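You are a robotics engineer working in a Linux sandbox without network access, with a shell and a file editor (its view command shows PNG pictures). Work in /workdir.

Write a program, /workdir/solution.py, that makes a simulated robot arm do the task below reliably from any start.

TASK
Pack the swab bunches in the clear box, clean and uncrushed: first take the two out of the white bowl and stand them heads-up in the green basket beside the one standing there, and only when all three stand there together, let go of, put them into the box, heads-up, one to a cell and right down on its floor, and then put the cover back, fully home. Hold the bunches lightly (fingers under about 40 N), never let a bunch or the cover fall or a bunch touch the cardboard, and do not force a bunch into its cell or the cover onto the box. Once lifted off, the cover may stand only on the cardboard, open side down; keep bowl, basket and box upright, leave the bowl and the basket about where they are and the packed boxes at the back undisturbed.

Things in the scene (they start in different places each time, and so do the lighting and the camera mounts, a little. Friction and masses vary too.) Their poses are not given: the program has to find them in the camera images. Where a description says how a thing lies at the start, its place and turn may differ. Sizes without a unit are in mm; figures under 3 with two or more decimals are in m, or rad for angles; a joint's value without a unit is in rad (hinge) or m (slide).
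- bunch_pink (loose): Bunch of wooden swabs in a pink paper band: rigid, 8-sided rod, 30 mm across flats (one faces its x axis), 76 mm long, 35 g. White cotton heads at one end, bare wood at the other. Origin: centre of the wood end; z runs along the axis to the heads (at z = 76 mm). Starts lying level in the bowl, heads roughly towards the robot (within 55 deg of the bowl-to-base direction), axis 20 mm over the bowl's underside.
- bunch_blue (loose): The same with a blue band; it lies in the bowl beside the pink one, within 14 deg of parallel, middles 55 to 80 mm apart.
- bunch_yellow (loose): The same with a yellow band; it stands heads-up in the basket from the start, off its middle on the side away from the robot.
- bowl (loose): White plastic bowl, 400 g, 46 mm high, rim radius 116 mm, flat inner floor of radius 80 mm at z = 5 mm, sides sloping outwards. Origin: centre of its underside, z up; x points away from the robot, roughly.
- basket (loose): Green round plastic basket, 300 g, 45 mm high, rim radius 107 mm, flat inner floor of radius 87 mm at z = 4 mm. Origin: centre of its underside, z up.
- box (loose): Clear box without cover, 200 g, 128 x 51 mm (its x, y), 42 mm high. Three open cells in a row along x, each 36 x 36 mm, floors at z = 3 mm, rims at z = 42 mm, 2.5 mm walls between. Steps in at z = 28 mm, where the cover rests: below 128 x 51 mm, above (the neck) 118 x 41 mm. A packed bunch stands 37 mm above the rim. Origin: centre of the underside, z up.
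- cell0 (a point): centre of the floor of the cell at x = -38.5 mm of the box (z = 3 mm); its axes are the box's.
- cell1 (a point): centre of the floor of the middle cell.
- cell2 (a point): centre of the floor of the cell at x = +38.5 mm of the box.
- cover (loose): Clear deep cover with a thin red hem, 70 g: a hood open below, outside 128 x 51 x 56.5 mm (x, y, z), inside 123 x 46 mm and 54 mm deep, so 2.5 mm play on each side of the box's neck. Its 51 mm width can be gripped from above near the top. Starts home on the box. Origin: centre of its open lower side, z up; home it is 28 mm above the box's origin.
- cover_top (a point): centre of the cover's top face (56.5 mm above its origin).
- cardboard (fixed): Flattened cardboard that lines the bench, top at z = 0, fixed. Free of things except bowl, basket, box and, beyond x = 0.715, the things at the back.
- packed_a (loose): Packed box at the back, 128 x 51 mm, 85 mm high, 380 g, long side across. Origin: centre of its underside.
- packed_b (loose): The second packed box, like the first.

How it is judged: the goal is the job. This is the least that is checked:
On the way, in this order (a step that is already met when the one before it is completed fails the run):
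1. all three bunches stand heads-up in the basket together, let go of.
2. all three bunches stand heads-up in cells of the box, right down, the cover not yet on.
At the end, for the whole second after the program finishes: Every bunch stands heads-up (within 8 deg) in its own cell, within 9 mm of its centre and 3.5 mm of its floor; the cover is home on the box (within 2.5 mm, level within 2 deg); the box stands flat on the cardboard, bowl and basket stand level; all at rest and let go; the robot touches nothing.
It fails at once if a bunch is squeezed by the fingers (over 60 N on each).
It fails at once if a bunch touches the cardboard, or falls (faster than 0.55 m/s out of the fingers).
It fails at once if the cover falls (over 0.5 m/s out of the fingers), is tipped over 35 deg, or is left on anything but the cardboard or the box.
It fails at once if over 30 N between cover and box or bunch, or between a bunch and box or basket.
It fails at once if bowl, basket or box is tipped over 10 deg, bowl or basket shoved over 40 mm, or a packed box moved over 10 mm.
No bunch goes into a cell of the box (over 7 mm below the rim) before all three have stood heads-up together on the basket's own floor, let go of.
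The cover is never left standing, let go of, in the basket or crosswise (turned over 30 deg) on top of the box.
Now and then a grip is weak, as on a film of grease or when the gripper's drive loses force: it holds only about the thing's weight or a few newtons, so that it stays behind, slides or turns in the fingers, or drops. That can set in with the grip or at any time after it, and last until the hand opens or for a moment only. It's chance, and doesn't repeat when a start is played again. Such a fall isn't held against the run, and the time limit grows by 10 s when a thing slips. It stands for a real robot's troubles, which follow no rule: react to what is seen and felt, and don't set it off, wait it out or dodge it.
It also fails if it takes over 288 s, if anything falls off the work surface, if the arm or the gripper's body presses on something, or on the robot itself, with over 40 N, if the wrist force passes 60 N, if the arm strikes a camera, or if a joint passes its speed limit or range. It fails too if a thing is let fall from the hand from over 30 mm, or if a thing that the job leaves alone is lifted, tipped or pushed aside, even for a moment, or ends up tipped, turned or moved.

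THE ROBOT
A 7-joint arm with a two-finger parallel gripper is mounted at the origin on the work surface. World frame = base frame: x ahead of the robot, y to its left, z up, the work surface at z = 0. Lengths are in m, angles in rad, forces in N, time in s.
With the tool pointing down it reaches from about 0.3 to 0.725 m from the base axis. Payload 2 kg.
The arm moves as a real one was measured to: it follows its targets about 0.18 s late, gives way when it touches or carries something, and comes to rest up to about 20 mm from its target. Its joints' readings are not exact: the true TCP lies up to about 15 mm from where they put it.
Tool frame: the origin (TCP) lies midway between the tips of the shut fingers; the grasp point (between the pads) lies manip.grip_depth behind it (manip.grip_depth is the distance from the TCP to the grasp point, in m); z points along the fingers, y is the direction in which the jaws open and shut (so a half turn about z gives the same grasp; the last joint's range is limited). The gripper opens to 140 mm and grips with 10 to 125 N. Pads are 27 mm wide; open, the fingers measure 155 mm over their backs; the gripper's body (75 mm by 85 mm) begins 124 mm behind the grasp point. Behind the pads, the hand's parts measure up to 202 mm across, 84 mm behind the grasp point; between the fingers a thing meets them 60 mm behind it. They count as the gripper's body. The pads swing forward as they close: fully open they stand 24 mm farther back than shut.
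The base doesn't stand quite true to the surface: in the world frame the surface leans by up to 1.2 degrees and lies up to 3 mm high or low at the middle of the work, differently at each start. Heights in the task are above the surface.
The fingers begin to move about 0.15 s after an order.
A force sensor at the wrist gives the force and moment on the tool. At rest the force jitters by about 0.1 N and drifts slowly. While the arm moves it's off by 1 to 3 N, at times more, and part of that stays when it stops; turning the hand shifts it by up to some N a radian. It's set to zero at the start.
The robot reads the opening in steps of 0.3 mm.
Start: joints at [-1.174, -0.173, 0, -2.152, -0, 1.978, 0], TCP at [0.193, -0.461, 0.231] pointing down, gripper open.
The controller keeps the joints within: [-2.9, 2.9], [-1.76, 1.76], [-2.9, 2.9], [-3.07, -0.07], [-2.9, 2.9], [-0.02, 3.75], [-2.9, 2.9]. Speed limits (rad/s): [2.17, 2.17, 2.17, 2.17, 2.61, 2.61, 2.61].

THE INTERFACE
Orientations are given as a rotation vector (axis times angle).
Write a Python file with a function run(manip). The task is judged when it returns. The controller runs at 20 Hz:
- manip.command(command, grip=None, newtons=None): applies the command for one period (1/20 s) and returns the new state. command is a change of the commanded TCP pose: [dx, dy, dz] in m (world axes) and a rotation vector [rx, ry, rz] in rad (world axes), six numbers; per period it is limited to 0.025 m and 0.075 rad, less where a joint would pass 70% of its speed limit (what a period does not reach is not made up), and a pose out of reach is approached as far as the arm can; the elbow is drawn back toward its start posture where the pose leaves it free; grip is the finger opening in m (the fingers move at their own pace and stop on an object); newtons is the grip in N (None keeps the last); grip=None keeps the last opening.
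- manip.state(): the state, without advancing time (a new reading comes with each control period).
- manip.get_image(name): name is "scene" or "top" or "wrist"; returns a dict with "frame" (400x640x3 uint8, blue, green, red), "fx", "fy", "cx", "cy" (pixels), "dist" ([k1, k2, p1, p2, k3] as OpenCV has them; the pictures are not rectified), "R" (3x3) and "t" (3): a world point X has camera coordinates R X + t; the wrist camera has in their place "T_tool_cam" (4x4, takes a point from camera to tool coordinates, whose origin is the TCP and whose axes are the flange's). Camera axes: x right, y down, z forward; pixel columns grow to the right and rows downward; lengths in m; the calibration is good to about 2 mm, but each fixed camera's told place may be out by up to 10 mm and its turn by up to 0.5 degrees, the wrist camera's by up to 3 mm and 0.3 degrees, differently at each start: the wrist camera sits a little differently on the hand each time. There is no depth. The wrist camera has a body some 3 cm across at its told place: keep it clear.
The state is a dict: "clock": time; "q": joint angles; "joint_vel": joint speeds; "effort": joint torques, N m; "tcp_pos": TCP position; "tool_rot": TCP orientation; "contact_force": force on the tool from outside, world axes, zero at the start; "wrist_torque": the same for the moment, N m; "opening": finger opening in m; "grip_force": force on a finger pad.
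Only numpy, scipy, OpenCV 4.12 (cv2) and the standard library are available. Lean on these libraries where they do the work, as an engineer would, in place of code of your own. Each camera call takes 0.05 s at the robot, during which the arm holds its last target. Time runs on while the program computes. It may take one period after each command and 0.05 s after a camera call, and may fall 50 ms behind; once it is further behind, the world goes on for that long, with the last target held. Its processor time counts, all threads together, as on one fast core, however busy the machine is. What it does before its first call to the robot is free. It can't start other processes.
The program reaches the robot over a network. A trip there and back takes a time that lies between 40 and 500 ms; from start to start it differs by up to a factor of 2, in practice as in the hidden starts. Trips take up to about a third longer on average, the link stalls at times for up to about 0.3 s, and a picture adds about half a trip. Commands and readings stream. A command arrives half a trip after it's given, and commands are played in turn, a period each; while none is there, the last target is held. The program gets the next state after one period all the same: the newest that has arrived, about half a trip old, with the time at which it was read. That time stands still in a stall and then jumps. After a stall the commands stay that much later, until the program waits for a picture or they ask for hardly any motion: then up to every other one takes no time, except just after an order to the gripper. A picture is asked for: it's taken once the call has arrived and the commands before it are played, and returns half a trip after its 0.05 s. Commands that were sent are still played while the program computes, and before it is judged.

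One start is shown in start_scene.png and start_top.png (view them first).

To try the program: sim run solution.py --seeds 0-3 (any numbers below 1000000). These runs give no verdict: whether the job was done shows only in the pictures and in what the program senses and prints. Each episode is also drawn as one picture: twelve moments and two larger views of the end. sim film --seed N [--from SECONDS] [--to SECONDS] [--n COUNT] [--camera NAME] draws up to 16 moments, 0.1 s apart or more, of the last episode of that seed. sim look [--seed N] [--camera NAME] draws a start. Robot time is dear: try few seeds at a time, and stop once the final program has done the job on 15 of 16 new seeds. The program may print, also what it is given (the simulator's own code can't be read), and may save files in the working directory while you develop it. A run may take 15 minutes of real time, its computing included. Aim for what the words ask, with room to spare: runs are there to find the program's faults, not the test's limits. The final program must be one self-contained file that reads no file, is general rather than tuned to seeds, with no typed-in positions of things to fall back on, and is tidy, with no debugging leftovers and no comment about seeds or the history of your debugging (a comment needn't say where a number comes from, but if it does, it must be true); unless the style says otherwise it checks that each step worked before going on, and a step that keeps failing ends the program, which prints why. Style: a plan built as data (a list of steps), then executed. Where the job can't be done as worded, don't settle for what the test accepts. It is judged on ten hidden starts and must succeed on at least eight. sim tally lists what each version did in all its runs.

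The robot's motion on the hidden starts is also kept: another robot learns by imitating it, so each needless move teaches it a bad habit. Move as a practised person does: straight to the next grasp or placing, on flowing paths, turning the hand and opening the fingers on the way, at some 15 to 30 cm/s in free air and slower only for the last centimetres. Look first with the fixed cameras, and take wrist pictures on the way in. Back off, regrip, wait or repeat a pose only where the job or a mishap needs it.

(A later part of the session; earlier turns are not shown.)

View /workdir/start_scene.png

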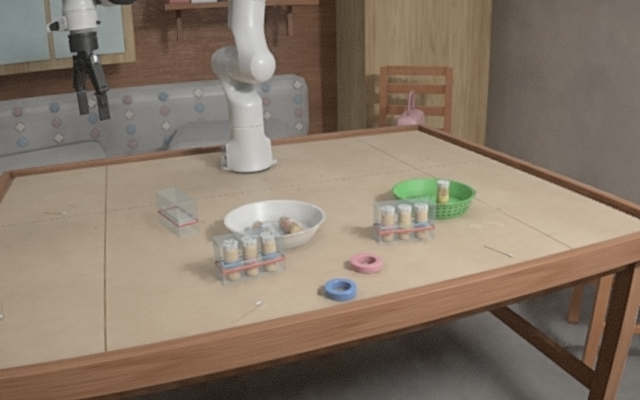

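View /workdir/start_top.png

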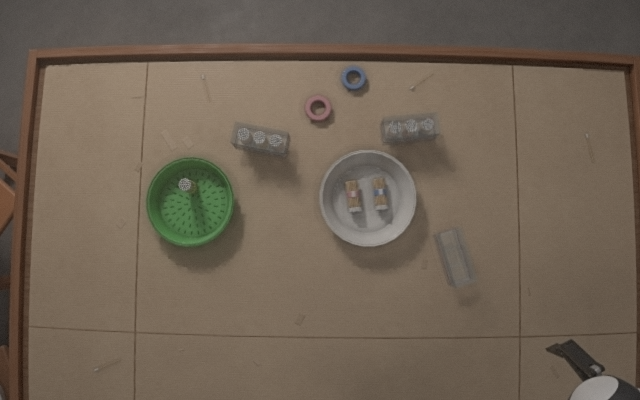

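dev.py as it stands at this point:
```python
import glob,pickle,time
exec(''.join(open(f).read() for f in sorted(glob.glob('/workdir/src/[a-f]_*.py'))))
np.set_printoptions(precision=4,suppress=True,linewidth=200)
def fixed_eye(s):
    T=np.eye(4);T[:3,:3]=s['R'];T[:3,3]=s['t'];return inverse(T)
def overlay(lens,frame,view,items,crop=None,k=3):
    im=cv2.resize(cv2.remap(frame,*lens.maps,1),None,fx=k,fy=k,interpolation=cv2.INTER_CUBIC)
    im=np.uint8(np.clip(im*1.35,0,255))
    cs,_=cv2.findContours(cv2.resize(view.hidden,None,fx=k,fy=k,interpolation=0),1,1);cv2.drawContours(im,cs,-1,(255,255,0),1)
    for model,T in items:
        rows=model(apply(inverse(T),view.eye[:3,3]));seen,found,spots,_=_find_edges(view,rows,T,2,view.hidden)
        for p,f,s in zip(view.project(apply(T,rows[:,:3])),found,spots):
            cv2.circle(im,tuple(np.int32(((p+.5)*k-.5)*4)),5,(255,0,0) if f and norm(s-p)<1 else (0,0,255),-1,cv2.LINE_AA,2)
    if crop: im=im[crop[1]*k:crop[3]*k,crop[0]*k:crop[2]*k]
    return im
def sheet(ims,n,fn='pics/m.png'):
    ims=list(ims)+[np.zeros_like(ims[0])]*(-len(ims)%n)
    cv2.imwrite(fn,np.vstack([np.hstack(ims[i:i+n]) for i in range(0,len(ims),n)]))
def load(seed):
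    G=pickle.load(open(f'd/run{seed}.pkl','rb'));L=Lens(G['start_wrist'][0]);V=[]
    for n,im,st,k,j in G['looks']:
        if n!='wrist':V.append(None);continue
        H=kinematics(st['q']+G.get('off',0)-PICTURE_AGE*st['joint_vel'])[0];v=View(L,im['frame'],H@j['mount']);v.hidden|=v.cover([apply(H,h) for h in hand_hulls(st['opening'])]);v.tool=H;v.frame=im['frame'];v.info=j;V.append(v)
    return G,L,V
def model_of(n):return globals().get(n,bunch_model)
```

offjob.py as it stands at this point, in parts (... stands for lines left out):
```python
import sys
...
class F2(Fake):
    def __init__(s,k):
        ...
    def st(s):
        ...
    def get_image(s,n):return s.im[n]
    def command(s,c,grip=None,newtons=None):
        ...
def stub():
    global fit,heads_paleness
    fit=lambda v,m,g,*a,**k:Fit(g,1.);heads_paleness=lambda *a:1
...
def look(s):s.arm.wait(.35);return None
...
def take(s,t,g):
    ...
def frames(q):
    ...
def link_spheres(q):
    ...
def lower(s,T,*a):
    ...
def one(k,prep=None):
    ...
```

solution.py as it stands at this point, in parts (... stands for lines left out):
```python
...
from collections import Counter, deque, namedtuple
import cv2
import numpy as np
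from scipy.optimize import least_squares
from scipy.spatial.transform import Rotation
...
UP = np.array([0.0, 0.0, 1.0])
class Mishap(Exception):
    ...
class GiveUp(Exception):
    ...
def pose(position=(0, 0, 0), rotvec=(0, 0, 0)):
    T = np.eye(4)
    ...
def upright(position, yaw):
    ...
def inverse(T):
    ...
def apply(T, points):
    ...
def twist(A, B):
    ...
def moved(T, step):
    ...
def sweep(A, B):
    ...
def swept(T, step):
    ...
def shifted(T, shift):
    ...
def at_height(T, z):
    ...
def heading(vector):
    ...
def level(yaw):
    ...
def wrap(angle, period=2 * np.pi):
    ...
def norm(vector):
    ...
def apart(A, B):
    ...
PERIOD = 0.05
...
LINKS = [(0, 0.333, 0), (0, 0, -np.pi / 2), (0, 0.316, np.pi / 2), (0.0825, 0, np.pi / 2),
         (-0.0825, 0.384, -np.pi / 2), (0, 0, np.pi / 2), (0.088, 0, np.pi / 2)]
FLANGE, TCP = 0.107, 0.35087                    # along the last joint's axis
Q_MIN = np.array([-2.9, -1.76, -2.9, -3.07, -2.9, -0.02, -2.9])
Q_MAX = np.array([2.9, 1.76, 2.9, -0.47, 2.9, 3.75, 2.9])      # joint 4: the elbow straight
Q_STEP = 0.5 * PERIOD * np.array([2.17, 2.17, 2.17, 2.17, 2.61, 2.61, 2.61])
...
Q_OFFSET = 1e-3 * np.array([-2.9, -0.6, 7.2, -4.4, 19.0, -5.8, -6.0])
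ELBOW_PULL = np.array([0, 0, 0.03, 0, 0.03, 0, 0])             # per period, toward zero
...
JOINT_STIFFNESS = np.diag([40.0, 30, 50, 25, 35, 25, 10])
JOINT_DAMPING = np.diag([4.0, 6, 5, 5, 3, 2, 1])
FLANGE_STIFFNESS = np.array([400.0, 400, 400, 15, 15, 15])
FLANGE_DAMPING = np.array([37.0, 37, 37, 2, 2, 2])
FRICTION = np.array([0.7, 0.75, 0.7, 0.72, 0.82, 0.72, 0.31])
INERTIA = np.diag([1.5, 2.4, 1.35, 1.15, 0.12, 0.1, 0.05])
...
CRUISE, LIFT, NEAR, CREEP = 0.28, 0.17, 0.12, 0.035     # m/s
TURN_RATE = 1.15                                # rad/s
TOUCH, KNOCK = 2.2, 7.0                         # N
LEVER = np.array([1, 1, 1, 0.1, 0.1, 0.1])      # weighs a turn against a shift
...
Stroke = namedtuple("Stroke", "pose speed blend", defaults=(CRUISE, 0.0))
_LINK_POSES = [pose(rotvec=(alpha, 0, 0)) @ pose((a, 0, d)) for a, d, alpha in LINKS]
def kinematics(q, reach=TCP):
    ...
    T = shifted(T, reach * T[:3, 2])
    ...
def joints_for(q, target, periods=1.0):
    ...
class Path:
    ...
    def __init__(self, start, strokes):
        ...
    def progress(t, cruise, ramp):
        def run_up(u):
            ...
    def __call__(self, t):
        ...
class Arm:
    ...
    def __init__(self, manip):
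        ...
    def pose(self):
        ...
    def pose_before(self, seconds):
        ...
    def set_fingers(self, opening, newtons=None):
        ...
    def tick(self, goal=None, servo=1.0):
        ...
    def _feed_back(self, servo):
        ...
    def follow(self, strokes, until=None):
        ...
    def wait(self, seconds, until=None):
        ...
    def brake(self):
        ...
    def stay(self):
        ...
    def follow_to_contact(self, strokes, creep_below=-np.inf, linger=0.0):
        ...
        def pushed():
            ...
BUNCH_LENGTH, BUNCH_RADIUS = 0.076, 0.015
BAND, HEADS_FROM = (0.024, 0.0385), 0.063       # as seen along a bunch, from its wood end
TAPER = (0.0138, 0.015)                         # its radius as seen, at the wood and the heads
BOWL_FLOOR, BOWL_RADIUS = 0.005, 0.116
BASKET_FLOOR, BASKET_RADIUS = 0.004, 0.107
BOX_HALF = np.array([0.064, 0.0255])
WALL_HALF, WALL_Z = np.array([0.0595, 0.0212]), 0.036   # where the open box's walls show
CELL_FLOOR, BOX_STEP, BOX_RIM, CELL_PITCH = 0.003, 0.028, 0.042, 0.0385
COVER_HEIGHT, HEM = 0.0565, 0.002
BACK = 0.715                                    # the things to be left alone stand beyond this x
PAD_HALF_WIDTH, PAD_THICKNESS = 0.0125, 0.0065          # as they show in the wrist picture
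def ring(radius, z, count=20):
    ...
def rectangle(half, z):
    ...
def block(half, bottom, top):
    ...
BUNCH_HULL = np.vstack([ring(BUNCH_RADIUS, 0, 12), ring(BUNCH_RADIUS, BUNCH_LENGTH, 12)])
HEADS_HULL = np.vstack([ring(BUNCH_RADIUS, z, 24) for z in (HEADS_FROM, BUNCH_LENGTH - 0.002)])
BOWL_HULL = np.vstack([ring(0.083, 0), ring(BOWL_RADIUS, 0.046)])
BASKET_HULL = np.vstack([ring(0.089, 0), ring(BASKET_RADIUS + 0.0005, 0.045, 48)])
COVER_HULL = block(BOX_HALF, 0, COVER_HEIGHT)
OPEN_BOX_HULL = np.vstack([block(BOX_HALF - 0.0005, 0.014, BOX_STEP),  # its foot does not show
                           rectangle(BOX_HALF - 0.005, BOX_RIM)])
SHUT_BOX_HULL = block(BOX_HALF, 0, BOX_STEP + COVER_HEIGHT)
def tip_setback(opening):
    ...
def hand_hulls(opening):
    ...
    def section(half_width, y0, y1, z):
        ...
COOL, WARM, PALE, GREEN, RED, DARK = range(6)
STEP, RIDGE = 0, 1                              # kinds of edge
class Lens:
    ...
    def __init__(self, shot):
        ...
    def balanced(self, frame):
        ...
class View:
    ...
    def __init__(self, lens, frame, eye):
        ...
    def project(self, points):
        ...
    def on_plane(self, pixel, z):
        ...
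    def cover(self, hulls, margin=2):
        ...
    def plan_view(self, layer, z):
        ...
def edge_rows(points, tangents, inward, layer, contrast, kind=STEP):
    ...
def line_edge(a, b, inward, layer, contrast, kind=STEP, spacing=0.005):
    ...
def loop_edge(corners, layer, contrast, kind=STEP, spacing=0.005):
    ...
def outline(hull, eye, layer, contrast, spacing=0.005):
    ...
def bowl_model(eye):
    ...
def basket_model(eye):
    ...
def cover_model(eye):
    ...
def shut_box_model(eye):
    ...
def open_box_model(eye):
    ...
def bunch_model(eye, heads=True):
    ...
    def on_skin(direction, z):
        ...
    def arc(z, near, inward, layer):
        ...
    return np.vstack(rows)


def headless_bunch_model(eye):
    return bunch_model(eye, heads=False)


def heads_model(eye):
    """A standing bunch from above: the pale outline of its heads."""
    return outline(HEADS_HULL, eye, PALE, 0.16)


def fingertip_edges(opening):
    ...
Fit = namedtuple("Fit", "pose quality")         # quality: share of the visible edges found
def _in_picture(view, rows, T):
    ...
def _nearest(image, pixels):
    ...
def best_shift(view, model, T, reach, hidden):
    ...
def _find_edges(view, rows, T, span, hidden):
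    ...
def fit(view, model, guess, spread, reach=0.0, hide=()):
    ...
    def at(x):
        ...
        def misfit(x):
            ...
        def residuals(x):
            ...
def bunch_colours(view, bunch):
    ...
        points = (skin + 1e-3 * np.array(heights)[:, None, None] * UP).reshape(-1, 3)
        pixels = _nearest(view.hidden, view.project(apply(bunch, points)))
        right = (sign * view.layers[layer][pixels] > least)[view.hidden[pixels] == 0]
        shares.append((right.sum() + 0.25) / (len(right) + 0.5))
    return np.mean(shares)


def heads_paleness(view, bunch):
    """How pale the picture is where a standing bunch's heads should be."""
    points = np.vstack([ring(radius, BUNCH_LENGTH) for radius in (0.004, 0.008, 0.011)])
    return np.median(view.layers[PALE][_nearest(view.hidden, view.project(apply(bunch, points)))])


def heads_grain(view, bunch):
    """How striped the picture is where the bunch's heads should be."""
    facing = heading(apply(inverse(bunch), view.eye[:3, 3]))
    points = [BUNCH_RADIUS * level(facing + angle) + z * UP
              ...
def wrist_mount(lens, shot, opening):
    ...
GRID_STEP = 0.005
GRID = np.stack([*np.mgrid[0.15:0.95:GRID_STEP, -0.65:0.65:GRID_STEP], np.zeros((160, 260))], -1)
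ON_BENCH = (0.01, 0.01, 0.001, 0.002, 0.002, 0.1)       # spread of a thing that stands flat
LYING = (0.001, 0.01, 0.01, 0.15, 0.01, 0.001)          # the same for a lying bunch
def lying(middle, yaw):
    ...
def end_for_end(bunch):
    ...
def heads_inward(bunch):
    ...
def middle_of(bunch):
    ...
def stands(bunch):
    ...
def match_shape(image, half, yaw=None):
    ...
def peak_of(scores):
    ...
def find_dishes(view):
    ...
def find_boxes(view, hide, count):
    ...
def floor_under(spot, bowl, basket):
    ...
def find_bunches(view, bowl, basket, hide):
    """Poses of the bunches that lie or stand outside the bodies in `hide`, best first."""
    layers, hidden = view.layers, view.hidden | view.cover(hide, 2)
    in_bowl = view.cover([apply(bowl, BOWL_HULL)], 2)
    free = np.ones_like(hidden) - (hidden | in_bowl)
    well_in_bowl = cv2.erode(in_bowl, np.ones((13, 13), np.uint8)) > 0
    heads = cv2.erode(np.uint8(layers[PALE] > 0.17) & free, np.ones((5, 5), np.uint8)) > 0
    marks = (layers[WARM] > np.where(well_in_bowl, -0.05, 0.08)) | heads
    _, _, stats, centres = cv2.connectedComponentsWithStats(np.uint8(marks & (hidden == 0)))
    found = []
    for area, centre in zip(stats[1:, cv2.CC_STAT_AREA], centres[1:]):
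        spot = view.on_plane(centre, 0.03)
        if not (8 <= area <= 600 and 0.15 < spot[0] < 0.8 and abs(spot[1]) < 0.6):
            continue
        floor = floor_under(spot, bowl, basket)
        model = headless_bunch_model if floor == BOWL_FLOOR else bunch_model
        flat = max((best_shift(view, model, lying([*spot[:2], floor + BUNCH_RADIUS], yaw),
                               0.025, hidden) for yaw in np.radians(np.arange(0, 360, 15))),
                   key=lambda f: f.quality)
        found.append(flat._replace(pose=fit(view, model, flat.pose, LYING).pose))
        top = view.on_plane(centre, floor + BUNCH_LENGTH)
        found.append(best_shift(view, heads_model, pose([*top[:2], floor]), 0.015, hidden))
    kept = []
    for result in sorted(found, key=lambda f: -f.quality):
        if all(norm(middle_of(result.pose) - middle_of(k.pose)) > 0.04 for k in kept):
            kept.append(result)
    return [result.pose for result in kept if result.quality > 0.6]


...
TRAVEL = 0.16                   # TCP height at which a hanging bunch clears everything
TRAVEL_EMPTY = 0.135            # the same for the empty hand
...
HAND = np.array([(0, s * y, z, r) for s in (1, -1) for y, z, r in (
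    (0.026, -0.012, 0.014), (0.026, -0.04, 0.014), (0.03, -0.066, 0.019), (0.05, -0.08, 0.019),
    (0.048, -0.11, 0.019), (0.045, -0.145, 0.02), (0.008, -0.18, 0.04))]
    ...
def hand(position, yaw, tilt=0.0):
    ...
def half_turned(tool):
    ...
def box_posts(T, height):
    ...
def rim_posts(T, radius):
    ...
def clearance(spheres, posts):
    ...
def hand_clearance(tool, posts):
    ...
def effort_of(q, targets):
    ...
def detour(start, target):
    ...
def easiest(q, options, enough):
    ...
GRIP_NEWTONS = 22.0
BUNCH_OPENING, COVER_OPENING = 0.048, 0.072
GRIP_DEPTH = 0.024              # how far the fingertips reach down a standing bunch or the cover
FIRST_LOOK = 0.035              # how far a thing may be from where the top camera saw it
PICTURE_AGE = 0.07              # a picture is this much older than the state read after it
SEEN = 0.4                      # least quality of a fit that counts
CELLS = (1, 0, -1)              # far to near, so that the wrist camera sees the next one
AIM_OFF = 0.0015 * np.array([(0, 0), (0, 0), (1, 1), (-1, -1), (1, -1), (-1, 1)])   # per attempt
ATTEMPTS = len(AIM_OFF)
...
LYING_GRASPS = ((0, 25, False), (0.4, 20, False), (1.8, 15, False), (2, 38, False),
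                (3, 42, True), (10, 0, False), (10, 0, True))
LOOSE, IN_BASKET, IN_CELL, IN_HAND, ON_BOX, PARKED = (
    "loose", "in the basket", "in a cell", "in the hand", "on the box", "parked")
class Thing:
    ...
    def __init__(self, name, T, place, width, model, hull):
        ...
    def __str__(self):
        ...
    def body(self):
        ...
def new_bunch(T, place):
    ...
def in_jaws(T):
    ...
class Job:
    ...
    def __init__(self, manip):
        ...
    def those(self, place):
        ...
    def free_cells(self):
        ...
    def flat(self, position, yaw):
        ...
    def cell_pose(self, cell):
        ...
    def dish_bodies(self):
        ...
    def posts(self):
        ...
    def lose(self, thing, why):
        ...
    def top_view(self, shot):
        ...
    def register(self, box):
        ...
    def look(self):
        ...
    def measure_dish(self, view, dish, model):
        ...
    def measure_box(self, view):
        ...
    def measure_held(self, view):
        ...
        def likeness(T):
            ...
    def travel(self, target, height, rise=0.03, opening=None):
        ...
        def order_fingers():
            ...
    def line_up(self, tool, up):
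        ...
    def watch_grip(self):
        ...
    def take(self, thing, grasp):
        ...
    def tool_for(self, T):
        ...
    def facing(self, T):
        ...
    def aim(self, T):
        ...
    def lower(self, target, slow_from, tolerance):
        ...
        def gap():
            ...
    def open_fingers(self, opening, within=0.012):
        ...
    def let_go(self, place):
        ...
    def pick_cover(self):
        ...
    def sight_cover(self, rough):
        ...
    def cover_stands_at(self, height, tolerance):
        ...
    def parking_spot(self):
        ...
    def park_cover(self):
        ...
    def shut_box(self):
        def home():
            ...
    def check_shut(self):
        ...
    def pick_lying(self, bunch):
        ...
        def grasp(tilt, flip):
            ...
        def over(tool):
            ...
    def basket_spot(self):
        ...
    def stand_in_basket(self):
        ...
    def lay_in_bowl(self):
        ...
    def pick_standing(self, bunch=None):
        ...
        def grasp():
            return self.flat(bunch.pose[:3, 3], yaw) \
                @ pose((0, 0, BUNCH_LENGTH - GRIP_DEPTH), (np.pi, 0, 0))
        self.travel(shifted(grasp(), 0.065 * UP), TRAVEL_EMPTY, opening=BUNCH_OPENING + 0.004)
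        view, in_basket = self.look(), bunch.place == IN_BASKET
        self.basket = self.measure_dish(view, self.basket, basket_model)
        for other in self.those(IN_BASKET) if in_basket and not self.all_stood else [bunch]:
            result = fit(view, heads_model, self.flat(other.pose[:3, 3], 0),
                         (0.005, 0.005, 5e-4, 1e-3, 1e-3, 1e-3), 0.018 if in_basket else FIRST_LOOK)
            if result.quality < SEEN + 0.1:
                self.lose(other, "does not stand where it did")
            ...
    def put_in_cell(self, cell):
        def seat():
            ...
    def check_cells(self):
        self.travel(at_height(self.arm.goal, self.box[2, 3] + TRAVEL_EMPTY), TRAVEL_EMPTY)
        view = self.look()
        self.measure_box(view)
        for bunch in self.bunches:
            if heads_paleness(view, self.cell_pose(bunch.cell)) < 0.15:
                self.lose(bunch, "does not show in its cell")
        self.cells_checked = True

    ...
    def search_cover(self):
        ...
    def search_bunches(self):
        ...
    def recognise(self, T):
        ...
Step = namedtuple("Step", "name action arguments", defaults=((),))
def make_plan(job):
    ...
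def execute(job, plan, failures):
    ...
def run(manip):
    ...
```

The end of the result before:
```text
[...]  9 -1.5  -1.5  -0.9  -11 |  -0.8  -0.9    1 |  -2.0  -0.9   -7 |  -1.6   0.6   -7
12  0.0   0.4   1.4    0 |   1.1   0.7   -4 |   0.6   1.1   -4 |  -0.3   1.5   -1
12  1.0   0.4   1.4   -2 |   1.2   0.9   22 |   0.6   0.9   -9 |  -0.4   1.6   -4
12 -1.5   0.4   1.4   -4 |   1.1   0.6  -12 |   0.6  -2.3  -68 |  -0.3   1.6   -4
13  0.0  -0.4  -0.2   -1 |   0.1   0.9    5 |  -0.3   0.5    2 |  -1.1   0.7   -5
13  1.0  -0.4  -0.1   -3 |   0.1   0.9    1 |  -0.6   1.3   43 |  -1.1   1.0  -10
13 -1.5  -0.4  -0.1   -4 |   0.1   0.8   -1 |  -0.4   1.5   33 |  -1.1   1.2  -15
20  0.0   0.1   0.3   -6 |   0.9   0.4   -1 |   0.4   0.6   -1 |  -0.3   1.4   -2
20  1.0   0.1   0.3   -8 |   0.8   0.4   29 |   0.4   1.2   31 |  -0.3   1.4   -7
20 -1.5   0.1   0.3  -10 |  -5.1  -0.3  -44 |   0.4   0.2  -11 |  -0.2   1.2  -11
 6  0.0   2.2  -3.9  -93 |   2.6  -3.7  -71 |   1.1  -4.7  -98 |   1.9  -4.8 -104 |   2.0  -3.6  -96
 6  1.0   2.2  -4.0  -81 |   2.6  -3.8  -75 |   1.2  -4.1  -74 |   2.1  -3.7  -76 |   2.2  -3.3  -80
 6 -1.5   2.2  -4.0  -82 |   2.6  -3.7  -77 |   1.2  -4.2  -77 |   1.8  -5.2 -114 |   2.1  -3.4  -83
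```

```bash
cd /workdir && cat > t29.py <<'E'
exec(open('dev.py').read().replace("exec(''.join(open(f).read() for","exec(''.join(open(f).read().replace('[result.pose for result in kept if result.quality > 0.6]','kept') for"))
for seed in (6,10,14):
    G,L,V=load(seed);TL=Lens(G['start_top'][0]);v=View(TL,G['start_top'][0]['frame'],fixed_eye(G['start_top'][0]));b,k=find_dishes(v)
    P=sorted(find_boxes(v,[apply(b,BOWL_HULL),apply(k,BASKET_HULL)],3),key=lambda T:T[0,3])[1:]
    for l in [l for l in G['looks'] if l[0]=='top']:
        v=View(TL,l[1]['frame'],fixed_eye(l[1]));print(seed,[(round(float(f.quality),2),int(stands(f.pose)),middle_of(f.pose)[:2].round(2).tolist(),round(float(heading(f.pose[:,2])),1)) for f in find_bunches(v,b,k,[apply(T,SHUT_BOX_HULL) for T in P])[:6]])
for s in range(24):
    st,im=pickle.load(open(f'd/s{s:02d}.pkl','rb'));TL=Lens(im['top']);v=View(TL,im['top']['frame'],fixed_eye(im['top']));b,k=find_dishes(v)
    P=find_boxes(v,[apply(b,BOWL_HULL),apply(k,BASKET_HULL)],3);print([round(float(f.quality),2) for f in find_bunches(v,b,k,[apply(T,SHUT_BOX_HULL) for T in P])[:5]],end=' ')
E
timeout 200 python3 t29.py
```

```text
6 [(1.18, 1, [0.55, 0.14], 0.0), (1.12, 1, [0.52, 0.08], 0.0), (0.6, 0, [0.59, -0.13], -2.3), (0.55, 1, [0.23, -0.18], 0.0), (0.35, 0, [0.2, -0.21], 3.0), (0.26, 0, [0.26, -0.2], 0.2)]
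6 [(1.17, 1, [0.55, 0.14], 0.0), (1.11, 1, [0.52, 0.08], 0.0), (0.58, 0, [0.59, -0.13], -2.3), (0.52, 1, [0.23, -0.13], 0.0), (0.33, 0, [0.2, -0.15], 3.1), (0.24, 1, [0.57, -0.1], 0.0)]
6 [(1.18, 1, [0.55, 0.14], 0.0), (1.14, 1, [0.52, 0.08], 0.0), (0.6, 0, [0.59, -0.14], -2.3), (0.33, 1, [0.25, 0.19], 0.0), (0.3, 0, [0.25, 0.23], 2.1), (0.19, 0, [0.15, 0.26], 0.3)]
6 [(1.18, 1, [0.55, 0.14], 0.0), (1.12, 1, [0.52, 0.08], 0.0), (0.59, 0, [0.59, -0.14], -2.3), (0.39, 1, [0.21, 0.26], 0.0), (0.36, 1, [0.25, 0.2], 0.0), (0.28, 0, [0.26, 0.25], 1.1)]
6 [(1.17, 1, [0.55, 0.14], 0.0), (1.13, 1, [0.52, 0.08], 0.0), (0.6, 0, [0.59, -0.14], -2.3), (0.49, 1, [0.22, -0.12], 0.0), (0.24, 1, [0.57, -0.1], 0.0), (0.15, 1, [0.27, -0.14], 0.0)]
6 [(1.17, 1, [0.55, 0.14], 0.0), (1.14, 1, [0.52, 0.08], 0.0), (0.61, 0, [0.59, -0.14], -2.3), (0.52, 1, [0.22, -0.13], 0.0), (0.33, 0, [0.19, -0.16], 3.1), (0.2, 1, [0.57, -0.1], 0.0)]
10 [(1.17, 1, [0.64, 0.05], 0.0), (1.15, 1, [0.61, -0.01], 0.0), (0.54, 0, [0.67, -0.12], 0.8), (0.53, 1, [0.23, -0.17], 0.0), (0.32, 0, [0.22, -0.2], -0.1)]
10 [(1.17, 1, [0.61, -0.01], 0.0), (1.17, 1, [0.64, 0.05], 0.0), (0.51, 0, [0.67, -0.12], 0.7)]
10 [(1.17, 1, [0.64, 0.05], 0.0), (1.16, 1, [0.61, -0.01], 0.0), (0.53, 0, [0.67, -0.12], 0.7)]
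10 [(1.17, 1, [0.64, 0.05], 0.0), (1.15, 1, [0.61, -0.01], 0.0), (0.54, 0, [0.67, -0.12], 0.7), (0.54, 1, [0.23, -0.17], 0.0)]
10 [(1.17, 1, [0.64, 0.05], 0.0), (1.16, 1, [0.61, -0.01], 0.0), (0.53, 0, [0.67, -0.12], 0.8)]
10 [(1.16, 1, [0.64, 0.05], 0.0), (1.16, 1, [0.61, -0.01], 0.0), (0.52, 0, [0.67, -0.12], 0.7)]
14 [(1.18, 1, [0.52, 0.39], 0.0), (1.13, 0, [0.54, 0.06], -2.8), (1.08, 0, [0.5, 0.34], 1.3)]
14 [(1.12, 1, [0.44, 0.39], 0.0), (0.97, 1, [0.49, 0.33], 0.0), (0.7, 0, [0.48, 0.06], -1.9), (0.29, 0, [0.47, 0.36], -0.5)]
[1.2, 1.19, 1.18, 0.57] [1.18, 1.17, 1.17, 0.53, 0.38] [1.19, 1.18, 1.17, 0.52, 0.22] [1.17, 1.15, 1.14, 0.53] [1.19, 1.19, 1.17, 0.46, 0.37] [1.2, 1.17, 1.14, 0.44] [1.19, 1.18, 1.15] [1.18, 1.17, 1.05, 0.43] [1.19, 1.16, 1.11] [1.19, 1.17, 1.14] [1.19, 1.19, 1.13, 0.07, 0.05] [1.2, 1.18, 1.15] [1.19, 1.19, 1.15, 0.47] [1.18, 1.15, 1.07] [1.19, 1.16, 1.13, 0.56, 0.3] [1.19, 1.18, 1.18, 0.14, 0.13] [1.19, 1.16, 1.12, 0.12] [1.17, 1.17, 1.15] [1.19, 1.17, 1.12, 0.41] [1.19, 1.18, 1.05] [1.18, 1.17, 1.16] [1.16, 1.16, 1.14, 0.5, 0.27] [1.19, 1.18, 1.16] [1.18, 1.18, 1.14]
```

```bash
cd /workdir && python3 - <<'P'
def sub(f,a,b):
    t=open(f).read();assert t.count(a)==1,(f,a,t.count(a));open(f,'w').write(t.replace(a,b))
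A,B,C,D,E,F=['src/'+x for x in('a_head.py','b_arm.py','c_vision.py','d_survey.py','e_reach.py','f_job.py')]
sub(D,"0.15 < spot[0] < 0.8","0.28 < spot[0] < 0.8")
sub(D,"result.quality > 0.6]","result.quality > 0.35]")
sub(F,"            if result.quality < SEEN + 0.1:\n                self.lose(other","            if result.quality < SEEN - 0.05 or not shows_heads(view, result.pose):\n                self.lose(other")
sub(F,"if heads_paleness(view, self.cell_pose(bunch.cell)) < 0.15:","if not shows_heads(view, self.cell_pose(bunch.cell)):")
sub(C,'''def heads_paleness(view, bunch):
    """How pale the picture is where a standing bunch's heads should be."""
    points = np.vstack([ring(radius, BUNCH_LENGTH) for radius in (0.004, 0.008, 0.011)])
    return np.median(view.layers[PALE][_nearest(view.hidden, view.project(apply(bunch, points)))])
''','''def shows_heads(view, bunch):
    """Whether the picture is pale where a standing bunch's heads should be."""
    points = np.vstack([ring(radius, BUNCH_LENGTH) for radius in (0.004, 0.008, 0.011)])
    pixels = _nearest(view.hidden, view.project(apply(bunch, points)))
    return np.median(view.layers[PALE][pixels]) > 0.14
''')
sub('offjob.py','global fit,heads_paleness','global fit,shows_heads')
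sub('offjob.py','heads_paleness=lambda','shows_heads=lambda')
P
cat > t30.py <<'E'
exec(open('dev.py').read())
for seed in (0,1,2,3,4,5,6,7,8,9,10,12,13,14,20):
    G,L,V=load(seed);o=[]
    for f in G['fits']:
        if f[1]=='heads_model' and f[0]>=0 and V[f[0]]:
            v=V[f[0]];P=np.vstack([ring(r,BUNCH_LENGTH) for r in(.004,.008,.011)]);o.append('%.2f/%.2f'%(f[7],np.median(v.layers[PALE][_nearest(v.hidden,v.project(apply(f[6],P)))])))
    print(seed,*o)
E
timeout 100 python3 t30.py; cat src/[a-f]_*.py > solution.py; awk 'length>100{print FILENAME":"FNR": "length}' src/*.py; python3 -m pyflakes solution.py 2>&1 | head; cat src/f_job.py
```

```text
0 0.89/0.25 0.68/0.25 0.85/0.25 0.68/0.25 0.71/0.25 0.50/0.25 0.50/0.25 0.46/0.25
1 0.75/0.24 0.75/0.25 0.93/0.24 0.54/0.25 0.71/0.25 0.43/0.23 0.54/0.24 0.54/0.23
2 0.86/0.26 0.68/0.26 0.86/0.26 0.75/0.26 0.64/0.26 0.43/0.26 0.39/0.25 0.39/0.26
3 0.96/0.25 0.57/0.26 0.79/0.26 0.64/0.26 0.50/0.26
4 0.89/0.25 0.71/0.25 1.00/0.25 0.61/0.25 0.71/0.25 0.88/0.25 0.36/0.24 0.39/0.24 0.32/0.24
5 0.92/0.25 0.79/0.25 0.54/0.25 0.64/0.25 0.54/0.25
6 0.89/0.25 0.82/0.25 0.96/0.25 0.79/0.25 0.64/0.25 0.68/0.25 0.71/0.25 0.71/0.25
7 1.00/0.25 0.32/0.25 0.93/0.25 0.87/0.25 0.61/0.25 0.61/0.25 0.61/0.26
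8 0.68/0.26 0.86/0.25 0.79/0.25 0.71/0.26 0.64/0.26
9 0.96/0.24 0.54/0.25 0.46/0.25 0.57/0.25 1.00/0.25 0.57/0.25 0.54/0.25 0.57/0.24
10 0.75/0.25 0.79/0.25 1.00/0.25
12 0.86/0.25 0.86/0.25 0.57/0.26 0.61/0.26 0.75/0.25
13 0.68/0.25 0.75/0.25 0.57/0.25 0.54/0.25 0.68/0.25 0.64/0.25
14 0.79/0.25 0.86/0.24 0.68/0.25
20 0.96/0.25 0.71/0.25 0.68/0.25 0.75/0.25 0.61/0.25 0.64/0.25
src/c_vision.py:177: 102
src/c_vision.py:333: 103
src/f_job.py:110: 101
src/f_job.py:144: 103
src/f_job.py:210: 102
src/f_job.py:372: 101
src/f_job.py:421: 103
src/f_job.py:457: 102
src/f_job.py:466: 107
# ---------------------------------------------------------------- the job

GRIP_NEWTONS = 22.0
BUNCH_OPENING, COVER_OPENING = 0.048, 0.072
GRIP_DEPTH = 0.024              # how far the fingertips reach down a standing bunch or the cover
FIRST_LOOK = 0.035              # how far a thing may be from where the top camera saw it
PICTURE_AGE = 0.07              # a picture is this much older than the state read after it
SEEN = 0.4                      # least quality of a fit that counts
CELLS = (1, 0, -1)              # far to near, so that the wrist camera sees the next one
AIM_OFF = 0.0015 * np.array([(0, 0), (0, 0), (1, 1), (-1, -1), (1, -1), (-1, 1)])   # per attempt
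ATTEMPTS = len(AIM_OFF)
# Ways to grip a lying bunch: penalty (s), the hand's tilt (degrees), camera on the far side.
LYING_GRASPS = ((0, 25, False), (0.4, 20, False), (1.8, 15, False), (2, 38, False),
                (3, 42, True), (10, 0, False), (10, 0, True))

LOOSE, IN_BASKET, IN_CELL, IN_HAND, ON_BOX, PARKED = (
    "loose", "in the basket", "in a cell", "in the hand", "on the box", "parked")


class Thing:
    """A bunch or the cover."""

    def __init__(self, name, T, place, width, model, hull):
        self.name, self.pose, self.place = name, T, place
        self.width, self.model, self.hull = width, model, hull
        self.cell = None                # which cell a packed bunch is in
        self.flats = None               # heading of a flat of a standing bunch, if known
        self.fallen = False             # it has had a mishap and may lie anyhow
        self.picked_lying = False
        self.awkward = False            # it cannot be stood up the way it is held
        self.taken_from = None          # its pose and place when it was last gripped

    def __str__(self):
        return self.name

    @property
    def body(self):
        return apply(self.pose, self.hull)


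def new_bunch(T, place):
    return Thing("the bunch", T, place, 2 * BUNCH_RADIUS, bunch_model, BUNCH_HULL)


def in_jaws(T):
    """A pose in the tool frame, squared up and centred as the shut jaws force it to be."""
    return pose((T[0, 3], 0, T[2, 3]), (0, np.arctan2(T[0, 2], T[2, 2]), 0))


class Job:
    """What is known of the scene, and the steps that change it.

    Poses are kept as the arm's joint readings put them. As their error changes with the arm's
    posture, each thing is measured again from just above before the hand goes in.
    """

    def __init__(self, manip):
        self.manip, self.arm = manip, Arm(manip)
        self.arm.watch = self.watch_grip
        top, wrist = manip.get_image("top"), manip.get_image("wrist")
        self.top_lens, self.wrist_lens = Lens(top), Lens(wrist)
        self.mount = wrist_mount(self.wrist_lens, wrist, self.arm.state["opening"])
        self.lean = np.eye(4)           # how the bench leans
        self.top_error = None           # how far off the top camera sees things, once known
        self.held = self.in_hand = None
        self.missing = None             # a thing that has to be searched for
        self.attempt = 0                # how often the running step has failed before
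        self.upset = False              # there has been a mishap since the box was last seen
        self.all_stood = self.cells_checked = self.done = False

        view = self.top_view(top)
        self.bowl, self.basket = find_dishes(view)
        boxes = sorted(find_boxes(view, self.dish_bodies(), 3), key=lambda T: T[0, 3])
        if not boxes or boxes[0][0, 3] > BACK:
            raise GiveUp("the top camera does not show the box")
        self.box = fit(view, shut_box_model, boxes[0], ON_BENCH, 0.012, self.dish_bodies()).pose
        self.packed = boxes[1:]
        self.cover = Thing("the cover", shifted(self.box, BOX_STEP * UP), ON_BOX,
                           2 * BOX_HALF[1], cover_model, COVER_HULL)
        hide = [apply(T, SHUT_BOX_HULL) for T in (self.box, *self.packed)]
        self.bunches = [new_bunch(T, IN_BASKET) if stands(T) else new_bunch(heads_inward(T), LOOSE)
                        for T in find_bunches(view, self.bowl, self.basket, hide)[:3]]
        if len(self.bunches) < 3:
            raise GiveUp("the top camera does not show three bunches")

    # ---- what is known

    def those(self, place):
        return [bunch for bunch in self.bunches if bunch.place == place]

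    def free_cells(self):
        return [cell for cell in CELLS if all(b.cell != cell for b in self.those(IN_CELL))]

    def flat(self, position, yaw):
        """Pose of a thing that stands flat on the leaning bench."""
        return shifted(self.lean @ upright((0, 0, 0), yaw), position)

    def cell_pose(self, cell):
        return self.box @ pose((CELL_PITCH * cell, 0, CELL_FLOOR))

    def dish_bodies(self):
        return [apply(self.bowl, BOWL_HULL), apply(self.basket, BASKET_HULL)]

    def posts(self):
        """Everything that stands up from the bench, as cylinders."""
        posts = [post for T in self.packed for post in box_posts(T, 0.09)]
        posts += box_posts(self.box, 0.085 if self.those(IN_CELL) else BOX_RIM)
        posts += box_posts(self.cover.pose, self.cover.pose[2, 3] + COVER_HEIGHT)
        posts += rim_posts(self.bowl, BOWL_RADIUS) + rim_posts(self.basket, BASKET_RADIUS)
        return posts + [(*b.pose[:2, 3], BUNCH_RADIUS + 0.012, 0.085) for b in self.those(IN_BASKET)]

    def lose(self, thing, why):
        self.missing = thing
        raise Mishap(f"{thing} {why}")

    # ---- seeing

    def top_view(self, shot):
        from_world = np.eye(4)
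        from_world[:3, :3], from_world[:3, 3] = shot["R"], shot["t"]
        error = np.zeros(3) if self.top_error is None else self.top_error
        return View(self.top_lens, shot["frame"], shifted(inverse(from_world), -error))

    def register(self, box):
        """The wrist camera has shown where the box really is: move everything else along."""
        self.top_error, self.box = (self.box - box)[:3, 3], box
        self.lean = pose(rotvec=np.cross(UP, box[:3, 2]))
        self.bowl, self.basket, *self.packed = (shifted(T, -self.top_error)
                                                for T in (self.bowl, self.basket, *self.packed))
        for bunch in self.bunches:
            bunch.pose = shifted(bunch.pose, -self.top_error)

    def look(self):
        """A wrist picture, with the hand masked out."""
        frame = self.manip.get_image("wrist")["frame"]
        state = self.arm.state = self.manip.state()
        tool = self.arm.pose_before(PICTURE_AGE)
        view = View(self.wrist_lens, frame, tool @ self.mount)
        view.hidden |= view.cover([apply(tool, part) for part in hand_hulls(state["opening"])])
        return view

    def measure_dish(self, view, dish, model):
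        """Find a dish in the wrist picture, and move the bunches in it along."""
        result = fit(view, model, self.flat(dish[:3, 3], 0), (0.006, 0.006, 0.005, 0.008, 0.008, 1e-4),
                     0.022, [self.held.body] if self.held else [])
        if result.quality < 0.3:
            return dish
        for bunch in self.those(LOOSE) + self.those(IN_BASKET):
            if norm(middle_of(bunch.pose)[:2] - dish[:2, 3]) < BASKET_RADIUS:
                bunch.pose = shifted(bunch.pose, result.pose[:3, 3] - dish[:3, 3])
        return result.pose

    def measure_box(self, view):
        """The open box is faint, so the picture counts in full only if it has been shoved."""
        hide = [bunch.body for bunch in self.those(IN_CELL) + self.those(IN_HAND)]
        spread = (0.003, 0.003, 3e-4, 5e-4, 5e-4, 0.015)
        result, share = fit(view, open_box_model, self.box, spread, 0, hide), 0.35
        if self.upset:
            shoved = max((fit(view, open_box_model, self.box @ upright((0, 0, 0), turn), spread,
                              0.015, hide) for turn in (0, -0.06, 0.06, -0.12, 0.12)),
                         key=lambda f: f.quality)
            result = shoved if shoved.quality > result.quality + 0.08 else result
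            if self.attempt or norm(twist(self.box, result.pose) * LEVER) > 0.003:
                share = 1.0
        if result.quality > 0.5:
            self.box, self.upset = moved(self.box, share * twist(self.box, result.pose)), False
            for bunch in self.those(IN_CELL):
                bunch.pose = self.cell_pose(bunch.cell)

    def measure_held(self, view):
        """See how the thing sits between the fingers; it may have slid or turned."""
        thing, tool = self.held, view.eye @ inverse(self.mount)

        def likeness(T):
            colours = 0.7 if thing is self.cover else bunch_colours(view, T)
            return (colours + best_shift(view, thing.model, T, 0, view.hidden).quality) / 2
        # A hanging bunch can only slide along itself, which shows when it touches down.
        hanging = thing is not self.cover and not thing.picked_lying
        spread = np.array((7e-4, 2e-4, 0.002, 0.002, 0.004, 0.002) if hanging else
                          (0.002, 3e-4, 0.002, 0.003, 0.015, 0.002))
        seen = fit(view, thing.model, tool @ self.in_hand, spread).pose
        if not hanging and (self.attempt or likeness(seen) < 0.85):
            pads, most = pose((0, 0, -0.012)), 102 if thing.picked_lying else 18
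            guesses = [(tool @ pads @ pose(rotvec=(0, turn, 0)) @ inverse(pads) @ self.in_hand
                        @ pose(slide * UP), 4 * abs(slide))
                       for turn in np.radians(np.arange(-most, most + 1, 6))
                       for slide in np.arange(-0.024, 0.025, 0.004)]
            guesses.sort(key=lambda guess: guess[1] - likeness(guess[0]))
            options = [(fit(view, thing.model, T, spread).pose, penalty + 0.03)
                       for T, penalty in guesses[:5]] + [(seen, 0.0)]
            seen = max(options, key=lambda option: likeness(option[0]) - option[1])[0]
        self.in_hand, thing.pose = inverse(tool) @ seen, seen

    # ---- moving and gripping

    def travel(self, target, height, rise=0.03, opening=None):
        """Rise straight by `rise`, swing over at `height` and come down to the target.

        The fingers go to `opening` on the way, once they are clear of what they have let go.
        """
        arm, now = self.arm, self.arm.goal
        near = apart(now, target) < 0.02 and norm(twist(now, target)[3:]) < 0.2
        height = target[2, 3] if near else max(height, target[2, 3])
        climb, strokes = height - now[2, 3], []
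        if climb > 0.005:
            strokes.append(Stroke(at_height(now, height), LIFT))
        swing = [at_height(target, height)]
        if not near and np.isinf(effort_of(arm.q, [at_height(now, height)] + swing)):
            swing.insert(0, detour(now, swing[0]))
        strokes += [Stroke(T, CRUISE, blend) for T, blend in zip(swing, (max(climb - rise, 0), 0.04))]
        if height - target[2, 3] > 0.001:
            strokes.append(Stroke(target, NEAR, 0.08))

        def order_fingers():
            shut = arm.state["opening"] < BUNCH_RADIUS
            if opening and (shut or arm.pose[2, 3] > min(now[2, 3] + rise, height - 0.01)):
                arm.set_fingers(opening)
        arm.follow(strokes, order_fingers)
        if opening:
            self.open_fingers(opening, 0.003)

    def line_up(self, tool, up):
        """The stroke that brings the hand, at its present height, in line above `tool`."""
        return Stroke(shifted(tool, up * ((self.arm.goal[:3, 3] - tool[:3, 3]) @ up)), 0.08)

    def watch_grip(self):
        thing = self.held
        if thing and self.arm.state["opening"] < thing.width - 0.008:
            thing.pose, self.held = self.arm.pose @ self.in_hand, None
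            self.arm.brake()
            if apart(thing.pose, thing.taken_from[0]) > 0.03:
                self.lose(thing, "has slipped out of the fingers")
            thing.pose, thing.place = thing.taken_from
            thing.fallen = thing.fallen or thing is self.cover
            raise Mishap(f"{thing} has stayed behind")

    def take(self, thing, grasp):
        """Come down on a thing that has just been seen, and grip it."""
        arm = self.arm
        if arm.follow_to_contact([self.line_up(grasp, UP), Stroke(grasp, 0.09, 0.015)]):
            self.lose(thing, "was struck by the fingers on their way down")
        opening = arm.state["opening"]
        arm.set_fingers(0.0, GRIP_NEWTONS)
        arm.wait(1.0, lambda: arm.state["grip_force"] > 0.5 * GRIP_NEWTONS)
        arm.wait(PERIOD)
        if abs(arm.state["opening"] - thing.width) > 0.005 \
                or arm.state["grip_force"] < 0.4 * GRIP_NEWTONS:
            self.open_fingers(opening)
            raise Mishap(f"the fingers have no good hold of {thing}")
        arm.stay()
        thing.taken_from, thing.awkward = (thing.pose, thing.place), False
        self.in_hand = in_jaws(inverse(arm.pose) @ thing.pose)
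        self.held, thing.place, thing.pose = thing, IN_HAND, arm.pose @ self.in_hand

    def tool_for(self, T):
        """The tool pose that puts the held thing at T."""
        return T @ inverse(self.in_hand)

    def facing(self, T):
        """T or its half turn, whichever the held thing is nearer to."""
        return T if T[:3, 0] @ (self.arm.goal @ self.in_hand)[:3, 0] > 0 else half_turned(T)

    def aim(self, T):
        """Where to steer the held thing for T on the box: a little aside once that has failed."""
        return self.facing(T @ pose((*AIM_OFF[self.attempt], 0)))

    def lower(self, target, slow_from, tolerance):
        """Lower the held thing until it touches. True if that is at most `tolerance` too high."""
        arm, up = self.arm, self.lean[:3, 2]

        def gap():
            return ((arm.pose @ self.in_hand)[:3, 3] - target[:3, 3]) @ up
        tool = self.tool_for(target)
        strokes = [self.line_up(tool, up), Stroke(shifted(tool, slow_from * up), 0.065, 0.015),
< truncated lines 299-383 >
....123), (np.pi, 0, 0)), 0.123, opening=COVER_OPENING)
        self.sight_cover(True)
        if not self.cover_stands_at(BOX_STEP, 0.005):
            self.cover.place = LOOSE
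            raise Mishap("the cover is not home")
        self.done = True

    # ---- steps: from lying to standing

    def pick_lying(self, bunch):
        """Grip near the heads with the hand leaning over them, so that it is above them after."""
        def grasp(tilt, flip):
            depth = 0.0135 - PAD_HALF_WIDTH * np.sin(tilt)      # the pads just clear the floor
            tool = hand(apply(bunch.pose, 0.054 * UP) - depth * UP, heading(-bunch.pose[:, 2]), tilt)
            return half_turned(tool) if flip else tool

        def over(tool):
            return shifted(tool, 0.075 * UP + 0.02 * level(heading(bunch.pose[:, 2])))
        posts, options = self.posts(), []
        for penalty, tilt, flip in LYING_GRASPS:
            way = np.radians(tilt), flip
            penalty += 500 * max(0.0, 0.004 - hand_clearance(grasp(*way), posts))
            options.append((penalty, [over(grasp(*way)), grasp(*way)], way))
        way = easiest(self.arm.q, sorted(options, key=lambda o: o[0]), 7 if bunch.fallen else 3)
        self.travel(over(grasp(*way)), TRAVEL_EMPTY, opening=BUNCH_OPENING)

        view, floor = self.look(), floor_under(middle_of(bunch.pose), self.bowl, self.basket)
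        if floor == BOWL_FLOOR:
            self.bowl = self.measure_dish(view, self.bowl, bowl_model)
        elif floor == BASKET_FLOOR:
            self.basket = self.measure_dish(view, self.basket, basket_model)
        model = headless_bunch_model if floor == BOWL_FLOOR else bunch_model
        spread = (0.004, 0.005, 0.005, 0.15, 0.08, 0.001) if bunch.fallen else \
            (5e-4, 0.005, 0.005, 0.1, 0.005, 0.001)
        result = fit(view, model, bunch.pose, spread, 0.015 if floor else FIRST_LOOK)
        if result.quality < SEEN - 0.1:
            self.lose(bunch, "is not where it was")
        bunch.pose = result.pose
        if bunch.fallen and floor == BOWL_FLOOR \
                and heads_grain(view, end_for_end(bunch.pose)) > 2 * heads_grain(view, bunch.pose):
            bunch.pose = end_for_end(bunch.pose)
            raise Mishap("the bunch has its heads at the other end")
        bunch.picked_lying = True
        self.take(bunch, grasp(*way))

    def basket_spot(self):
        """Where, and from which side, to stand the held bunch: its pose in the basket's frame."""
        others = [bunch.pose for bunch in self.those(IN_BASKET)]
        strewn = [apply(bunch.pose, z * UP) for bunch in self.those(LOOSE) for z in (0.01, 0.066)]
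        first = heading(others[0][:2, 3] - self.basket[:2, 3]) if others else 0.0
        spots = [apply(self.basket, 0.045 * level(first + k * np.pi / 6) + BASKET_FLOOR * UP)
                 for k in range(12)]
        gaps = [min([norm((spot - point)[:2]) for point in [T[:3, 3] for T in others] + strewn]
                    + [1 if others else 0.074]) for spot in spots]
        posts, now, options = self.posts(), self.arm.goal, []
        for spot, gap in zip(spots, gaps):
            if gap < min(0.06, max(gaps) - 0.01):
                continue
            for yaw in np.radians(np.arange(0, 360, 15)):
                tool = self.tool_for(self.flat(spot, yaw))
                room = hand_clearance(tool, posts)
                if room > -0.003:
                    penalty = 40 * abs(gap - 0.074) + np.interp(room, (-0.003, 0.006, 0.02), (6, 1, 0))
                    if len(others) == 1:        # leave the side nearer the hand to the next bunch
                        penalty += 15 * (0.045 - (spot - self.basket[:3, 3]) @ tool[:3, 2])
                    back = hand(spot + TRAVEL * UP, heading(spot))
                    turning = norm(sweep(now, tool)[3:]) + norm(sweep(tool, back)[3:])
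                    options.append((penalty + turning / TURN_RATE, penalty,
                                    [at_height(tool, TRAVEL), tool, back], (spot, yaw)))
        options.sort(key=lambda option: option[0])
        self.held.awkward = True        # unless one of the options is within reach
        spot, yaw = easiest(self.arm.q, [option[1:] for option in options], 6)
        self.held.awkward = False
        return shifted(self.flat(spot, yaw), -self.basket[:3, 3])

    def stand_in_basket(self):
        bunch, spot = self.held, self.basket_spot()
        self.travel(self.tool_for(shifted(spot, self.basket[:3, 3] + 0.05 * UP)), TRAVEL)
        view = self.look()
        self.measure_held(view)
        self.basket = self.measure_dish(view, self.basket, basket_model)
        target = shifted(spot, self.basket[:3, 3])
        if norm(twist(self.arm.goal, self.tool_for(target))[3:]) > 0.25:
            raise Mishap("the bunch has turned in the fingers")
        if not self.lower(target, 0.014, 0.012):
            raise Mishap("the bunch does not come down on the basket's floor")
        self.let_go(IN_BASKET)
        bunch.flats, bunch.fallen = heading(target[:, 0]), False

    def lay_in_bowl(self):
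        """Lay the held bunch down with its heads toward the robot, for a better grip."""
        bunch, options = self.held, []
        others = [(*apply(other.pose, z * UP)[:2], BUNCH_RADIUS, 1)
                  for other in self.those(LOOSE) for z in (0.01, 0.038, 0.066)] + [(0, 0, 0, 1)]
        for middle in apply(self.bowl, ring(0.035, BOWL_FLOOR + BUNCH_RADIUS, 8)):
            for turn in (0, 0.5, -0.5, 1, -1):
                T = lying(middle, heading(-middle) + turn)
                T = T if self.tool_for(T)[2, 2] < 0 else half_turned(T)
                room = clearance(np.array([(*apply(T, z * UP), BUNCH_RADIUS) for z in (0.01, 0.066)]),
                                 others)
                options.append((abs(turn) + 500 * max(0.0, 0.02 - room),
                                [at_height(self.tool_for(T), TRAVEL), self.tool_for(T)], T))
        spot = easiest(self.arm.q, sorted(options, key=lambda option: option[0]), 3)
        self.travel(self.tool_for(shifted(spot, 0.05 * UP)), TRAVEL)
        if not self.lower(spot, 0.014, 0.02):
            raise Mishap("the bunch does not come down in the bowl")
        self.let_go(LOOSE)
        bunch.pose, bunch.fallen, bunch.awkward = lying(middle_of(spot), heading(spot[:, 2])), False, False

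    # ---- steps: from the basket to the box

    def pick_standing(self, bunch=None):
        """Take the farthest bunch of the basket, from where the camera sees the others too."""
        bunch = bunch or max(self.those(IN_BASKET), key=lambda b: norm(b.pose[:2, 3]))
        yaw = heading(bunch.pose[:, 3])
        if self.all_stood:
            yaw += wrap(heading(self.box[:, 0]) - heading(self.box[:, 3])) / 2
        if bunch.flats is not None:
            yaw += wrap(bunch.flats - yaw, np.pi / 4)

        def grasp():
            return self.flat(bunch.pose[:3, 3], yaw) \
                @ pose((0, 0, BUNCH_LENGTH - GRIP_DEPTH), (np.pi, 0, 0))
        self.travel(shifted(grasp(), 0.065 * UP), TRAVEL_EMPTY, opening=BUNCH_OPENING + 0.004)
        view, in_basket = self.look(), bunch.place == IN_BASKET
        self.basket = self.measure_dish(view, self.basket, basket_model)
        for other in self.those(IN_BASKET) if in_basket and not self.all_stood else [bunch]:
            result = fit(view, heads_model, self.flat(other.pose[:3, 3], 0),
                         (0.005, 0.005, 5e-4, 1e-3, 1e-3, 1e-3), 0.018 if in_basket else FIRST_LOOK)
            if result.quality < SEEN - 0.05 or not shows_heads(view, result.pose):
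                self.lose(other, "does not stand where it did")
            other.pose = result.pose
        self.all_stood = self.all_stood or len(self.those(IN_BASKET)) == 3
        bunch.picked_lying = False
        self.take(bunch, grasp())

    def put_in_cell(self, cell):
        def seat():
            return self.aim(self.cell_pose(cell))
        bunch = self.held
        self.travel(self.tool_for(shifted(seat(), 0.09 * UP)), TRAVEL)
        view = self.look()
        self.measure_held(view)
        self.measure_box(view)
        if not self.lower(seat(), BOX_RIM + 0.008, GRIP_DEPTH):
            raise Mishap("the bunch does not go down into its cell")
        self.let_go(IN_CELL)
        bunch.cell = cell

    def check_cells(self):
        self.travel(self.box @ pose((-CELL_PITCH, 0, TRAVEL_EMPTY), (np.pi, 0, 0)), TRAVEL_EMPTY)
        view = self.look()
        self.measure_box(view)
        for bunch in self.bunches:
            if not shows_heads(view, self.cell_pose(bunch.cell)):
                self.lose(bunch, "does not show in its cell")
        self.cells_checked = True

    # ---- steps: finding what has gone missing

    def search_cover(self):
        """Look down on where it was lost: it may stand turned, tilted or caught up on the box."""
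        cover = self.cover
        below = self.flat([*cover.pose[:2, 3], self.box[2, 3]], heading(self.box[:, 0]))
        self.travel(below @ pose((*(30 * AIM_OFF[self.attempt]), 0.19), (np.pi, 0, 0)), 0.19,
                    opening=COVER_OPENING)
        view = self.look()
        guesses = [best_shift(view, cover_model, below @ pose(height * UP, (0, 0, turn)), 0.08,
                              view.hidden)
                   for height in (0, BOX_STEP, 0.05, 0.08) for turn in np.linspace(-0.9, 0.9, 19)]
        guesses.sort(key=lambda f: -f.quality)
        result = max((fit(view, cover_model, guess.pose, (0.01,) * 3 + (0.15,) * 3, 0.025)
                      for guess in guesses[:6]), key=lambda f: f.quality)
        if result.quality < SEEN:
            raise Mishap("the cover does not show standing")
        cover.pose, cover.fallen, self.missing = result.pose, True, None
        cover.place = (PARKED if self.cover_stands_at(0, 0.012) else
                       ON_BOX if self.cover_stands_at(BOX_STEP, 0.005) else LOOSE)

    def search_bunches(self):
        """Draw the arm back out of the top camera's way and take stock of the unpacked bunches."""
        side = np.clip(self.arm.goal[1, 3], -0.3, 0.3) * (-1) ** self.attempt
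        self.travel(hand((0.3, side, 0.22), 0.0), 0.2, rise=0.07, opening=BUNCH_OPENING)
        view = self.top_view(self.manip.get_image("top"))
        self.bowl, self.basket = find_dishes(view)
        packed = [bunch for bunch in self.those(IN_CELL) if bunch is not self.missing]
        hide = [apply(T, SHUT_BOX_HULL) for T in self.packed] + [b.body for b in packed]
        poses = find_bunches(view, self.bowl, self.basket, hide)[:3 - len(packed)]
        if len(packed) + len(poses) < 3:
            raise Mishap("the top camera does not show all the bunches")
        self.bunches = packed + [self.recognise(T) for T in poses]
        self.missing, self.cells_checked = None, False

    def recognise(self, T):
        """The bunch that the top camera has found at T."""
        bunch = new_bunch(T, LOOSE)
        x, y, _ = apply(inverse(self.box), T[:3, 3])
        known = min(self.bunches, key=lambda b: norm(middle_of(b.pose) - middle_of(T)))
        if not stands(T):
            bunch.fallen = True
            if floor_under(middle_of(T), self.bowl, self.basket) == BOWL_FLOOR:
                bunch.pose = heads_inward(T)
        elif abs(x) < BOX_HALF[0] and abs(y) < BOX_HALF[1]:
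            bunch.place, bunch.cell = IN_CELL, int(np.clip(round(x / CELL_PITCH), -1, 1))
            bunch.pose = self.cell_pose(bunch.cell)
        elif apart(T, self.basket) < BASKET_RADIUS:
            still = known is not self.missing and apart(known.pose, T) < 0.02
            bunch.place, bunch.flats = IN_BASKET, known.flats if still else None
        return bunch


# ---------------------------------------------------------------- the plan

Step = namedtuple("Step", "name action arguments", defaults=((),))


def make_plan(job):
    """The steps that lead from what is known now to the shut box."""
    if job.missing is job.cover:
        return [Step("search for the cover", Job.search_cover)]
    if job.missing:
        return [Step("search for the bunches", Job.search_bunches)]
    plan, cover, cells = [], job.cover, job.free_cells()
    if not job.cells_checked:
        if cover.place in (ON_BOX, LOOSE):
            plan.append(Step("lift the cover", Job.pick_cover))
        if cover.place != PARKED:
            plan.append(Step("stand the cover on the cardboard", Job.park_cover))

        loose = sorted(job.those(LOOSE), key=lambda b: norm(b.pose[:2, 3] - job.basket[:2, 3]))
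        standing = len(job.those(IN_BASKET))
        if job.those(IN_HAND) and job.all_stood and not job.held.picked_lying:
            cell = cells.pop(0)
            plan.append(Step(f"put a bunch in cell {cell + 1}", Job.put_in_cell, (cell,)))
        elif job.those(IN_HAND) and job.held.awkward:
            plan.append(Step("lay the bunch in the bowl", Job.lay_in_bowl))
            loose.insert(0, job.held)
        elif job.those(IN_HAND):
            standing += 1
            plan.append(Step(f"stand bunch {standing} in the basket", Job.stand_in_basket))
        for number, bunch in enumerate(loose, standing + 1):
            standing_up = stands(bunch.pose) and not bunch.awkward
            pick = Job.pick_standing if standing_up else Job.pick_lying
            plan += [Step(f"pick up bunch {number}", pick, (bunch,)),
                     Step(f"stand bunch {number} in the basket", Job.stand_in_basket)]
        for cell in cells:
            plan += [Step(f"take a bunch for cell {cell + 1}", Job.pick_standing),
                     Step(f"put a bunch in cell {cell + 1}", Job.put_in_cell, (cell,))]
        plan.append(Step("check the cells", Job.check_cells))

    if not job.cells_checked or cover.place in (PARKED, LOOSE):
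        plan.append(Step("pick up the cover", Job.pick_cover))
    if not job.cells_checked or cover.place != ON_BOX:
        plan.append(Step("put the cover on the box", Job.shut_box))
    return plan + [Step("check the cover", Job.check_shut)]


def execute(job, plan, failures):
    """Run the steps in turn, up to the first mishap."""
    for step in plan:
        print(f"{job.arm.state['clock']:6.1f} s  {step.name}")
        job.attempt = failures[step.name]
        try:
            step.action(job, *step.arguments)
        except Mishap as mishap:
            print(f"          {mishap}")
            failures[step.name] += 1
            job.upset = True
            if failures[step.name] == ATTEMPTS:
                raise GiveUp(f"'{step.name}' failed {ATTEMPTS} times: {mishap}") from mishap
            return


def run(manip):
    try:
        job, failures = Job(manip), Counter()
        while not job.done:
            execute(job, make_plan(job), failures)
        print("Done: the three bunches are packed and the cover is home.")
    except GiveUp as reason:
        print(f"Stopped: {reason}.")
```

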